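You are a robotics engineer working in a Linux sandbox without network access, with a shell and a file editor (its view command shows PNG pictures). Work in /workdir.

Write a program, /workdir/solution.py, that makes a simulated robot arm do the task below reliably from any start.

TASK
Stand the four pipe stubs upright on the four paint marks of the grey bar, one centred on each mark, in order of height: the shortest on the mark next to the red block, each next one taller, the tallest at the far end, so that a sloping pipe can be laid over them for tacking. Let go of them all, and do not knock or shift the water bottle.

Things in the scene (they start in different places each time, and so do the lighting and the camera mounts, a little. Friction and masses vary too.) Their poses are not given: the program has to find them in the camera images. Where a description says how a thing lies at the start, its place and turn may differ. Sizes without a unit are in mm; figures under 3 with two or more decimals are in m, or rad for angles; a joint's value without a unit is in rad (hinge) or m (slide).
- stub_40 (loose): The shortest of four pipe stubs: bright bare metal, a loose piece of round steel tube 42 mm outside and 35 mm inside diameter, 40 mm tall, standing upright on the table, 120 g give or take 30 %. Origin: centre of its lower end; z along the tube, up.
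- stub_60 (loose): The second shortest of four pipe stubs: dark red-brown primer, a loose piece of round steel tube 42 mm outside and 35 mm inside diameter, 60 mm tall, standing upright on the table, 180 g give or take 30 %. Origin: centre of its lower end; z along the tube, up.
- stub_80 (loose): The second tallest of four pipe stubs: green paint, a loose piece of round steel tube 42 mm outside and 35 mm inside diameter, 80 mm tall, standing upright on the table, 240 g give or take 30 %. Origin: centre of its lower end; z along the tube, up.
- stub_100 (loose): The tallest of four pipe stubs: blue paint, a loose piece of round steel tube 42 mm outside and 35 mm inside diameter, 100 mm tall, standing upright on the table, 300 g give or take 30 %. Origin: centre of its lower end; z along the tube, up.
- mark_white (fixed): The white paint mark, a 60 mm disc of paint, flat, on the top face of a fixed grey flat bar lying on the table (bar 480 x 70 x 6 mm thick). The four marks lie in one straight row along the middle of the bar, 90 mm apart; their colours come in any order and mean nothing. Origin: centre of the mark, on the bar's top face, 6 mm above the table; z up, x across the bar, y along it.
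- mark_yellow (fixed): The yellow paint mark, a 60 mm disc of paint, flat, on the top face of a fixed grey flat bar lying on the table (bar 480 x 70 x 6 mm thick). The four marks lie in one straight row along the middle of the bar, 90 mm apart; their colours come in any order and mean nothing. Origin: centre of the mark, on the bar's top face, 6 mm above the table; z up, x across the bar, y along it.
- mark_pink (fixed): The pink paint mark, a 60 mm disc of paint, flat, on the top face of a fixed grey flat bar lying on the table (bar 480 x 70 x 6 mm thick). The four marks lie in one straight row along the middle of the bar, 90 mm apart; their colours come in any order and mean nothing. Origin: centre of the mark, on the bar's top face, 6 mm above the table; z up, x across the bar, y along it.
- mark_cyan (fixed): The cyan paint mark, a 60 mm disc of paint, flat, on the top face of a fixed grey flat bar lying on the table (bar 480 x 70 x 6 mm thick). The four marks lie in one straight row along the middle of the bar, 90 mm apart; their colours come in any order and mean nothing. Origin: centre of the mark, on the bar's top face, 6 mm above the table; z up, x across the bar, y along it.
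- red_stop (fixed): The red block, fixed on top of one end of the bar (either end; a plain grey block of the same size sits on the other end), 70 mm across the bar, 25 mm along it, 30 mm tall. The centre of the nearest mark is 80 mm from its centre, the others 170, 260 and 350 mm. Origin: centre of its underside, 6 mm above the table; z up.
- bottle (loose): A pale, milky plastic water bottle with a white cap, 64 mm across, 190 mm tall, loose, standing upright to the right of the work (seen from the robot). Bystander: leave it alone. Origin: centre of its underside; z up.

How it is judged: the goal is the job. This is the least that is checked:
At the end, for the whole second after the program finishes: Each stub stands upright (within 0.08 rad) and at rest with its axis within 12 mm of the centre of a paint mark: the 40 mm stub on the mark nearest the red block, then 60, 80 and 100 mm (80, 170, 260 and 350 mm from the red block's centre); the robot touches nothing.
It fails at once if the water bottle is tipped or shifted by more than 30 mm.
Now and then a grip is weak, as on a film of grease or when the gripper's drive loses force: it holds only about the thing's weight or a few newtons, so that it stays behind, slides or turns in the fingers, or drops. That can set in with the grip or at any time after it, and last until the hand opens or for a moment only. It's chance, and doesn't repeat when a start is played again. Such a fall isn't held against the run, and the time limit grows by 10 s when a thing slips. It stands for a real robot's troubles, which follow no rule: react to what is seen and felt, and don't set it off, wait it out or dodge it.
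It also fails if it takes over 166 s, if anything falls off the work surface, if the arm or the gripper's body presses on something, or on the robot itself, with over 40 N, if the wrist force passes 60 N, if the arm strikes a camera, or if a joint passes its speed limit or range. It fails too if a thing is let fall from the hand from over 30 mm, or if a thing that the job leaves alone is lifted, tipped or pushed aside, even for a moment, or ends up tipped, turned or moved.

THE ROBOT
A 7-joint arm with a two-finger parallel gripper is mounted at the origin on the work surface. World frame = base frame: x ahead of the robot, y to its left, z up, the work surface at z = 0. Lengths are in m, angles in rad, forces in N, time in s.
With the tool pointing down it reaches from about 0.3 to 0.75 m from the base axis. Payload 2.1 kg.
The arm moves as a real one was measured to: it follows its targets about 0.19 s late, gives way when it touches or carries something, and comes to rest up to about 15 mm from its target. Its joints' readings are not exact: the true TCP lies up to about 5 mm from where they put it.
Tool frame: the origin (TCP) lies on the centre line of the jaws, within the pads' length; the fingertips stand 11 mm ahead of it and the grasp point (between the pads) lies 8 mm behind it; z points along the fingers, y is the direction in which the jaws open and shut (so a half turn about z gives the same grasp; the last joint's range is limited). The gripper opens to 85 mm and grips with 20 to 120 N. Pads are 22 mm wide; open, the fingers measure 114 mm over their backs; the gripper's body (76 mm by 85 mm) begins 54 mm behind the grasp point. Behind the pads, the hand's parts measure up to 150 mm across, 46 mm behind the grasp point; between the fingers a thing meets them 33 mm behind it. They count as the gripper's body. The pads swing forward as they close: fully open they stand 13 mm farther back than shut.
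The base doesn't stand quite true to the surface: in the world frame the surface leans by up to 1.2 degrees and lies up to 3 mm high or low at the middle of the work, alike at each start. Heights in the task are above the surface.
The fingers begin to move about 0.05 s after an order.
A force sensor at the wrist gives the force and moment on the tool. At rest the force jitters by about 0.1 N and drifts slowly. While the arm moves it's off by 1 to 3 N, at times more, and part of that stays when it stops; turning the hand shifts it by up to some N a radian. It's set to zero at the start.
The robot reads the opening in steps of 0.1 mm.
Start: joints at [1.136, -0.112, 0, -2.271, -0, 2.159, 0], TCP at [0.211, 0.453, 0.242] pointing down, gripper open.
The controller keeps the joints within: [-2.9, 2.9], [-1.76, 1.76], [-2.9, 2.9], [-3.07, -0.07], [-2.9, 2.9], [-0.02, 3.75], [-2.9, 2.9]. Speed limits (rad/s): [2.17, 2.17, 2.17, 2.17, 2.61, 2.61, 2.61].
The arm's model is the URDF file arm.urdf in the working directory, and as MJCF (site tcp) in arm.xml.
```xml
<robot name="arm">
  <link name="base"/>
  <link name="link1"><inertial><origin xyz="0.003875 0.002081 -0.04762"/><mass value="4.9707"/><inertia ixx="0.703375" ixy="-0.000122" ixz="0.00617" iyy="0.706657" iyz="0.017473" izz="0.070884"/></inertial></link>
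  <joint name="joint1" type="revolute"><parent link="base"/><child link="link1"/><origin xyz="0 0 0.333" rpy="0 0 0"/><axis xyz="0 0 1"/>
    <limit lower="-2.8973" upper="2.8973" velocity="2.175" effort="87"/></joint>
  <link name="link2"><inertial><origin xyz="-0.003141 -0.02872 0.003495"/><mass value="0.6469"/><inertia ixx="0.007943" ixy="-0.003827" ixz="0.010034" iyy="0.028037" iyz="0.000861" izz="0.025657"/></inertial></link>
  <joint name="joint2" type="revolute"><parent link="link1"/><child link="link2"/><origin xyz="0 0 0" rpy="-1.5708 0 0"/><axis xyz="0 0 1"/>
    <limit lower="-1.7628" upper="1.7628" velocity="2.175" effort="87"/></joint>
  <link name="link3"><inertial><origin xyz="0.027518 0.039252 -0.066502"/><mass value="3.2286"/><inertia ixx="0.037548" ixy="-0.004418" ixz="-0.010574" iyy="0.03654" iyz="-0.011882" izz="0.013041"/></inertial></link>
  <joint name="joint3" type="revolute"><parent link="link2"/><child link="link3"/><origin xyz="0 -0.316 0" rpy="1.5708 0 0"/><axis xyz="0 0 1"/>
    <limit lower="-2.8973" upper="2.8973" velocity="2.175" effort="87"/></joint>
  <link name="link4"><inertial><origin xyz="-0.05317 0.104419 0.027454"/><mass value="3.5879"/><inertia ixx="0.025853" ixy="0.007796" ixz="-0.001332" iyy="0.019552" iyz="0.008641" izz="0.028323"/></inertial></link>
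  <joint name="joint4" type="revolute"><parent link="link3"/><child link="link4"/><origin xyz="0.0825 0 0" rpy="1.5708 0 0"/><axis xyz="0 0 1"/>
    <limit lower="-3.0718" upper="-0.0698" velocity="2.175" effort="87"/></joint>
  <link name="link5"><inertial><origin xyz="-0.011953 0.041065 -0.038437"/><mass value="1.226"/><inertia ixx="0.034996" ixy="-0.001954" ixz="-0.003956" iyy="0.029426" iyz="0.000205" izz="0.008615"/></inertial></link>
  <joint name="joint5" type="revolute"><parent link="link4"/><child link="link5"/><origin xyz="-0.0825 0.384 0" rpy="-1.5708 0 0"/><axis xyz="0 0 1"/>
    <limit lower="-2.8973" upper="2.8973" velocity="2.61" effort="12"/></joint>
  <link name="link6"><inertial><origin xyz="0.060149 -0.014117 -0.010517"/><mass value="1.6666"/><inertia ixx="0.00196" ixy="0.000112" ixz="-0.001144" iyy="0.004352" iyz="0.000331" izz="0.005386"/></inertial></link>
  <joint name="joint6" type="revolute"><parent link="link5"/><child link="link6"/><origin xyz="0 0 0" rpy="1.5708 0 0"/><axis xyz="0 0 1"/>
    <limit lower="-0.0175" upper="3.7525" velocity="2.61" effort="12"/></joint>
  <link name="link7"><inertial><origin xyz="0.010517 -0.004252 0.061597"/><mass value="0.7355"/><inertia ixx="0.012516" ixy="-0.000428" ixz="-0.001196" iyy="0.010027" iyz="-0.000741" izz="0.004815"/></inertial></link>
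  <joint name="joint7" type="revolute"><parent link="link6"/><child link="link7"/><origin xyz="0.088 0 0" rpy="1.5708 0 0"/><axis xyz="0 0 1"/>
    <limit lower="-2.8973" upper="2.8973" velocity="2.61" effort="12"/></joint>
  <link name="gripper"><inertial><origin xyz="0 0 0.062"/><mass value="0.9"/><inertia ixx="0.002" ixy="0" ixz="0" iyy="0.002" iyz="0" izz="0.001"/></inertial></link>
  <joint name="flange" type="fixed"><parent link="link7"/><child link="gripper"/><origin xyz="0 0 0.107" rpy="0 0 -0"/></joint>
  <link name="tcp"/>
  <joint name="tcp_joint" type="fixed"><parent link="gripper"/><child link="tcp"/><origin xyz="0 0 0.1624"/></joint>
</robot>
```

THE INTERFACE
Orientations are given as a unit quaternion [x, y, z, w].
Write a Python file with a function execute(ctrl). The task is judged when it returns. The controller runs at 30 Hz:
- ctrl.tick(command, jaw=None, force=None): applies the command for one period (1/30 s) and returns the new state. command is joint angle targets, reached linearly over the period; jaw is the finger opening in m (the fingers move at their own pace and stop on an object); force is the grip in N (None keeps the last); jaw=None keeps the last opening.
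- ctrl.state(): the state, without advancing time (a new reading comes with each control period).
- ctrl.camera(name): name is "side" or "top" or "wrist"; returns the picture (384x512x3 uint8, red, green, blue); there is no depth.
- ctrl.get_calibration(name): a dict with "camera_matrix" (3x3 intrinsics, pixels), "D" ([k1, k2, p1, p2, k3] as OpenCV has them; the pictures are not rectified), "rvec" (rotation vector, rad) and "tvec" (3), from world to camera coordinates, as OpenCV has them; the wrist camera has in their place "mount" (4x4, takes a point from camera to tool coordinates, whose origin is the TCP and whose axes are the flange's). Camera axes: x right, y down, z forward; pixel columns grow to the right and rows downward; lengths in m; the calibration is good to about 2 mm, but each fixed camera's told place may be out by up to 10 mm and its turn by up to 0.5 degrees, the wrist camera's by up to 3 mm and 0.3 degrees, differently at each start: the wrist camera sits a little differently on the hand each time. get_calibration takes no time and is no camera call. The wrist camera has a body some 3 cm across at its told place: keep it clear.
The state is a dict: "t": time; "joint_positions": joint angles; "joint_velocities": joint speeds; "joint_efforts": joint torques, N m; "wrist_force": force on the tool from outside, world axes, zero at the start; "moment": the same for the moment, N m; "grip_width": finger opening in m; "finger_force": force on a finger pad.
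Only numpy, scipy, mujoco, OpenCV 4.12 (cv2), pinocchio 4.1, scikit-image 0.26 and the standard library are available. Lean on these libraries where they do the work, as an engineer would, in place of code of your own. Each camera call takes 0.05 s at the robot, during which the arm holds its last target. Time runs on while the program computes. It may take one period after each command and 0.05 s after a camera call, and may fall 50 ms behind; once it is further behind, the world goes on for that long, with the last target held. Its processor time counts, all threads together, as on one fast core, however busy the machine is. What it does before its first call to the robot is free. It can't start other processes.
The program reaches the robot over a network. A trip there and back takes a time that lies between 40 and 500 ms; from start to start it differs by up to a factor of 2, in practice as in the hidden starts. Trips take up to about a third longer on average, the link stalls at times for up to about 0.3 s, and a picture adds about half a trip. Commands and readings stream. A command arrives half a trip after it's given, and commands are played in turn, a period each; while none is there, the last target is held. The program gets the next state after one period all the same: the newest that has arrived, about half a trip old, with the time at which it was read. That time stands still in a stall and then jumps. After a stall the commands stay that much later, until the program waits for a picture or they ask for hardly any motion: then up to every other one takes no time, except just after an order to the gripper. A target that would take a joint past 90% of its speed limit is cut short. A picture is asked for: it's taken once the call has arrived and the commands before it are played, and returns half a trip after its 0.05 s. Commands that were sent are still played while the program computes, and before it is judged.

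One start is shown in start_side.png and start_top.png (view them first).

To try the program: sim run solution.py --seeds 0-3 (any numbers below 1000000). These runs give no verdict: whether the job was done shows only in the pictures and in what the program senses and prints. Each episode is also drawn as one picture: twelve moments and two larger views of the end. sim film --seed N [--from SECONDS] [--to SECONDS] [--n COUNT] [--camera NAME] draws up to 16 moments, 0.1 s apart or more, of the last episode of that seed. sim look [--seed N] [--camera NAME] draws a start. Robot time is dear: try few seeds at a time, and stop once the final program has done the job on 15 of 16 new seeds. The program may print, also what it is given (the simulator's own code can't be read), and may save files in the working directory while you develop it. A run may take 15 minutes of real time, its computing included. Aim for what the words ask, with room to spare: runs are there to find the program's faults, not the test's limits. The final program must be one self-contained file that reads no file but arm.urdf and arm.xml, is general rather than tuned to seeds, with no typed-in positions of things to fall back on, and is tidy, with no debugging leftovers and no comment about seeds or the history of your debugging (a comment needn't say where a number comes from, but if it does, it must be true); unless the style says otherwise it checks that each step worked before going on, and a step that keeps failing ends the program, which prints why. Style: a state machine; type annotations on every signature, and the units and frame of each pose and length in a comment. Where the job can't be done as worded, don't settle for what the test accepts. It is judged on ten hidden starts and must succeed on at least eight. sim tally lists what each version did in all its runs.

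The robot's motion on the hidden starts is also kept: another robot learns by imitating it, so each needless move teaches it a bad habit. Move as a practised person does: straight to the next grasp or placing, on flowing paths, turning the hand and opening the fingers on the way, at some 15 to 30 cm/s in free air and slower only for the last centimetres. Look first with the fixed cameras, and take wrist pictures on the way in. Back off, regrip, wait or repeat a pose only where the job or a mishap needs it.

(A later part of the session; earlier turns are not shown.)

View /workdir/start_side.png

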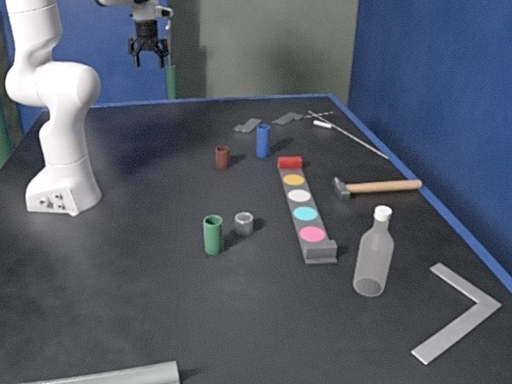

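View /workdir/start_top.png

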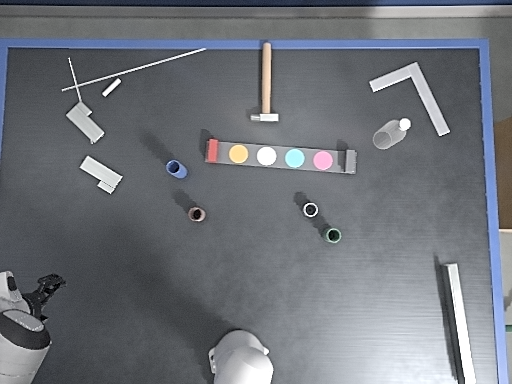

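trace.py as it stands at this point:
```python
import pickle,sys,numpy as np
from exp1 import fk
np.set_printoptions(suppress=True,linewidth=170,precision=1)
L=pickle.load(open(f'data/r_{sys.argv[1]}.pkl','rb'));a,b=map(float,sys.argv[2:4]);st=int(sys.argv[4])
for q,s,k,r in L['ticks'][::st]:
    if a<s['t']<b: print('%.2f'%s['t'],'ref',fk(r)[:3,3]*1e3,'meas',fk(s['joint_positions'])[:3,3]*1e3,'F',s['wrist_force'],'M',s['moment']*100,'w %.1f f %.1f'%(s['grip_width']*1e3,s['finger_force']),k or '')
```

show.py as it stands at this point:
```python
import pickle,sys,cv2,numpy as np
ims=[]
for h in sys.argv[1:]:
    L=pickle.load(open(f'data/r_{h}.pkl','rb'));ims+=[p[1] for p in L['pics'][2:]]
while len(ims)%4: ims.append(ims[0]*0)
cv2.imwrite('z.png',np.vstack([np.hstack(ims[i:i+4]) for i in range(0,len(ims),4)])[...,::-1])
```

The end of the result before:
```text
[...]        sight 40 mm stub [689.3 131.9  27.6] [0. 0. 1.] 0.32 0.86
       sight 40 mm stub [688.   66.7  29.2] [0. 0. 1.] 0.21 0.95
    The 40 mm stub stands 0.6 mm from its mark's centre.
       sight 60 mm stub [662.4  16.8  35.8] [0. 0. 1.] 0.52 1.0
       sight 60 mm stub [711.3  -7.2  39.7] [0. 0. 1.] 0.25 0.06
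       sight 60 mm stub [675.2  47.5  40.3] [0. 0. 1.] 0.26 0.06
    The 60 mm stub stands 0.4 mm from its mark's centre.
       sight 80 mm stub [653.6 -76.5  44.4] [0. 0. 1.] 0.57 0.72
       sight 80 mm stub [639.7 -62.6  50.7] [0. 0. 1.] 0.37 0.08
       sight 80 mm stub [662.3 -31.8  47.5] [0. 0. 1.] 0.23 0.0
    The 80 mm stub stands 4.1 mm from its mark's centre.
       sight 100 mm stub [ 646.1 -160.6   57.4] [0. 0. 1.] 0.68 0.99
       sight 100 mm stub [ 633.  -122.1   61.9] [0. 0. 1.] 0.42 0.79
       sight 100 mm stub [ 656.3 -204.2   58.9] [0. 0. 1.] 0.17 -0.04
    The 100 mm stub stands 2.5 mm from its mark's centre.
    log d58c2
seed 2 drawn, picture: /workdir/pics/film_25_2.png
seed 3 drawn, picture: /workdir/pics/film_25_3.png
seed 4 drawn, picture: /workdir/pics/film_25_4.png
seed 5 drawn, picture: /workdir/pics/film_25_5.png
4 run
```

```bash
cd /workdir; python3 trace.py d58c2 20.1 22.3 2; python3 trace.py d58c2 26.2 27.9 2;  python3 show.py d58c2
```

View /workdir/z.png

```text
20.14 ref [453.5 -76.3  16.9] meas [454.2 -76.8  18.5] F [ 0.4 -0.5 -0.1] M [ 0.4  4.2 -0.3] w 70.4 f 0.0 
20.22 ref [453.5 -76.3  16.9] meas [454.3 -76.8  18.5] F [ 0.6 -0.2  0.2] M [ 1.2  5.6 -1. ] w 59.8 f 0.0 
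20.28 ref [453.5 -76.3  16.9] meas [454.4 -76.8  18.5] F [ 0.3 -0.5  0.1] M [ 0.8  6.5 -0.6] w 49.8 f 0.0 
20.34 ref [453.5 -76.3  16.9] meas [454.4 -76.8  18.5] F [-7.6  1.8 28.9] M [ 34.5 220.5  -3.7] w 41.0 f 40.4 
20.41 ref [453.5 -76.3  16.9] meas [455.6 -77.   19.5] F [ 0.9 -0.4 -0.8] M [-1.6 -0.9 -0.6] w 40.6 f 60.6 
20.45 ref [453.5 -76.3  17. ] meas [455.5 -77.   19.2] F [ 0.6 -0.3 -0.6] M [ 0.2  2.8 -1.9] w 40.6 f 60.6 
20.53 ref [453.5 -76.3  17.6] meas [455.5 -77.   18.9] F [ 0.4 -0.9  1.7] M [-6.7 13.4  0.6] w 39.9 f 65.0 
20.62 ref [453.5 -76.3  20. ] meas [455.4 -77.   18.9] F [ 0.7 -0.4 -0.7] M [-0.2  5.  -1.9] w 40.6 f 26.9 
20.68 ref [453.5 -76.3  25.2] meas [455.2 -76.9  18.6] F [ 0.6 -0.4  0.3] M [-1.2  3.5 -1.7] w 41.0 f 3.2 
20.74 ref [453.8 -76.1  33.2] meas [455.2 -76.9  18.5] F [ 0.8 -0.7  0.2] M [-1.8  3.4 -0.7] w 41.0 f 2.1 
20.81 ref [455.5 -74.6  42.4] meas [455.2 -77.   18.6] F [ 0.3 -0.5 -0. ] M [-1.4  7.3 -1.7] w 41.0 f 2.0 
20.88 ref [460.  -70.8  50.5] meas [455.7 -77.   19.2] F [ 0.9 -0.7 -0.8] M [1.1 6.6 0.4] w 41.0 f 1.9 
20.95 ref [468.1 -63.9  55.7] meas [455.9 -77.   22.7] F [ 1.  -0.9 -0.9] M [-6.8  7.  -0.7] w 41.0 f 1.8 
21.02 ref [479.3 -54.3  58.2] meas [455.9 -77.   29.2] F [ 0.1 -0.7  0.1] M [-5.6  9.8 -0.8] w 41.0 f 1.6 
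21.07 ref [492.3 -43.2  59.2] meas [456.3 -76.8  35.7] F [ 0.1 -0.5  0.5] M [-9.7 12.3 -1.6] w 41.0 f 1.9 
21.13 ref [506.  -31.6  59.7] meas [457.7 -75.4  44.8] F [ 0.2 -2.   0.9] M [-16.9  17.2  -1. ] w 40.9 f 1.1 
21.20 ref [519.7 -19.9  60.2] meas [461.9 -71.5  52.6] F [-0.5 -2.   2.8] M [-13.5  25.8   0.9] w 36.1 f 0.0 
21.25 ref [532.7  -8.7  60.6] meas [467.8 -66.4  56.9] F [ 0.2 -1.   2.5] M [-11.2  21.7   0.2] w 28.3 f 0.0 
21.34 ref [543.    0.7  60.9] meas [483.3 -53.1  62. ] F [1.3 0.5 3.2] M [-3.4 14.  -0.3] w 13.4 f 0.0 
21.39 ref [550.6   8.1  61. ] meas [493.3 -44.4  63.5] F [2.5 0.5 1.9] M [-0.1 10.4 -1.4] w 5.5 f 0.0 
21.48 ref [555.8  13.4  61.1] meas [510.4 -29.4  64.8] F [ 1.  -0.7  0.1] M [ 4.   5.6 -1.8] w 0.0 f 0.0 
21.54 ref [558.7  16.3  61.2] meas [524.  -17.4  65.5] F [-0.5 -0.4  0.2] M [ 1.6  7.8 -2.3] w 0.0 f 0.0 
21.61 ref [559.2  16.9  61.2] meas [536.8  -5.7  65.8] F [0.3 0.  1.1] M [11.6 -8.5 -3.8] w 0.0 f 0.0 
21.66 ref [559.2  16.9  61.2] meas [544.5   2.   65.7] F [ 1.6 -0.5  0.3] M [10.1 -5.7 -2.4] w 0.0 f 0.0 
21.74 ref [559.2  16.9  61.8] meas [553.5  11.7  65.4] F [1.4 0.1 0. ] M [14.3 -3.4 -1.3] w 0.0 f 0.0 
21.82 ref [559.2  16.9  64.2] meas [558.2  17.   65. ] F [2.1 0.8 0.2] M [12.8 -4.  -2. ] w 0.0 f 0.0 
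21.88 ref [558.8  16.5  69.5] meas [559.9  19.   64.7] F [1.5 0.9 0.1] M [13.3 -3.2 -2.9] w 0.0 f 0.0 
21.95 ref [557.6  15.4  78. ] meas [559.9  18.7  64.6] F [ 0.9 -0.8 -0. ] M [ 1.7  3.1 -2.8] w 5.9 f 0.0 
22.01 ref [555.4  13.2  89.1] meas [559.7  18.   64.5] F [ 0.7 -0.8  0.1] M [ 0.3  4.2 -3.2] w 14.6 f 0.0 
22.07 ref [552.2   9.9 101.5] meas [559.7  17.8  64.6] F [ 0.6 -0.6 -0.5] M [ 1.4  3.6 -2.5] w 23.2 f 0.0 
22.15 ref [548.4   6.  114.3] meas [559.3  17.8  66.9] F [ 0.7  0.1 -0.8] M [ 2.8  6.9 -3.9] w 35.7 f 0.0 
22.21 ref [544.4   2.1 126.5] meas [558.9  17.6  71.6] F [ 2.   0.3 -1. ] M [ 7.3  2.3 -2.9] w 44.5 f 0.0 
22.28 ref [541.1  -1.3 136.9] meas [557.4  16.1  81.3] F [ 1.1  1.4 -0.3] M [ 8.7  1.9 -3. ] w 55.6 f 0.0 
26.24 ref [454.8 -71.6  16. ] meas [455.1 -72.3  16.7] F [ 0.7 -0.2 -0.1] M [ 0.2  4.5 -1.4] w 64.5 f 0.0 
26.28 ref [454.8 -71.6  16. ] meas [455.1 -72.2  16.7] F [ 0.6 -0.4 -0.1] M [ 1.2  5.  -0.2] w 58.5 f 0.0 
26.37 ref [454.8 -71.6  16. ] meas [455.2 -72.2  16.6] F [ 0.8 -0.  -0.1] M [ 0.9  3.9 -1.8] w 45.9 f 0.0 
26.44 ref [454.8 -71.6  16. ] meas [456.1 -72.3  17.3] F [ 1.1 -0.4 -0.6] M [ 1.1 -4.4 -4. ] w 40.2 f 61.1 
26.50 ref [454.8 -71.6  16. ] meas [456.3 -72.4  17.2] F [ 1.2 -0.1 -0.8] M [-0.  -0.5 -1.6] w 40.2 f 61.1 
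26.55 ref [454.8 -71.6  16.2] meas [456.2 -72.4  16.9] F [-0.1 -0.   2. ] M [-1.7 34.4 -3.1] w 40.2 f 61.6 
26.63 ref [454.8 -71.6  17.5] meas [456.3 -72.4  16.9] F [ 0.2 -0.1  0.7] M [-0.1 17.9 -3. ] w 40.2 f 61.3 
26.71 ref [454.8 -71.6  21.2] meas [456.2 -72.4  16.8] F [ 0.5 -0.2  0.6] M [-0.9  4.6 -1.6] w 40.9 f 7.3 
26.77 ref [454.9 -71.5  28. ] meas [456.2 -72.4  16.8] F [ 0.8 -0.1  0.2] M [-1.1  1.6 -1.6] w 40.9 f 4.6 
26.83 ref [455.7 -70.8  36.9] meas [456.2 -72.4  16.8] F [ 0.5 -0.3  0.1] M [-3.5  8.1 -2. ] w 40.9 f 4.4 
26.90 ref [458.7 -68.3  45.8] meas [456.3 -72.4  16.9] F [ 0.5  0.  -1. ] M [ 0.6  9.5 -2.4] w 40.9 f 4.4 
26.96 ref [465.  -63.   52.5] meas [456.8 -72.4  18.1] F [ 0.8 -0.2 -1.3] M [-2.2  5.4 -1.5] w 40.9 f 4.2 
27.02 ref [474.8 -54.8  56.3] meas [456.8 -72.4  22. ] F [ 1.2 -0.3 -2.1] M [-4.9  5.3 -1.9] w 40.9 f 3.7 
27.10 ref [487.2 -44.4  57.9] meas [456.9 -72.1  30.1] F [ 0.5 -1.1 -0.8] M [-8.8 10.2 -1.3] w 40.9 f 2.9 
27.17 ref [500.8 -33.   58.5] meas [457.9 -71.   39.2] F [-0.3 -1.   0.4] M [-13.   15.2   0.3] w 40.9 f 3.3 
27.23 ref [514.6 -21.5  58.9] meas [460.8 -68.   47.7] F [-1.8 -1.6  1. ] M [-18.9  29.3   3. ] w 40.6 f 4.2 
27.31 ref [528.4  -9.9  59.4] meas [468.9 -61.3  54.7] F [-0.9 -0.6  0.3] M [-12.7  21.7  -0.6] w 30.5 f 0.0 
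27.37 ref [540.1   0.3  59.7] meas [478.3 -53.4  58.4] F [-0.8 -0.7 -0.1] M [-9.  17.8 -0.1] w 21.3 f 0.0 
27.43 ref [549.1   8.7  59.9] meas [489.6 -44.   60.8] F [ 0.1 -0.1 -0.2] M [-1.3 10.6 -2.2] w 11.9 f 0.0 
27.51 ref [555.5  15.   60.1] meas [506.8 -29.3  62.5] F [ 0.7 -0.1  1.1] M [ 1.9  6.1 -1.7] w 0.4 f 0.0 
27.56 ref [559.6  19.1  60.1] meas [517.1 -20.4  63.2] F [ 0.7 -0.2  1.4] M [ 1.6  6.7 -2. ] w 0.0 f 0.0 
27.64 ref [561.3  20.8  60.1] meas [534.1  -5.6  63.9] F [1.6 0.5 1.2] M [ 7.8 -7.7 -2.7] w 0.0 f 0.0 
27.70 ref [561.3  20.8  60.1] meas [544.    3.8  64.1] F [1.7 0.  1.4] M [13.3 -7.3 -4.3] w 0.0 f 0.0 {'jaw': 0.075, 'force': 60.0}
27.77 ref [561.3  20.8  60.3] meas [552.3  12.4  63.9] F [1.4 0.4 0.7] M [12.6 -4.6 -2.2] w 0.0 f 0.0 
27.83 ref [561.2  20.8  61.7] meas [557.9  18.5  63.6] F [ 1.2  0.2 -0.1] M [11.5 -2.8 -1.2] w 0.0 f 0.0
```

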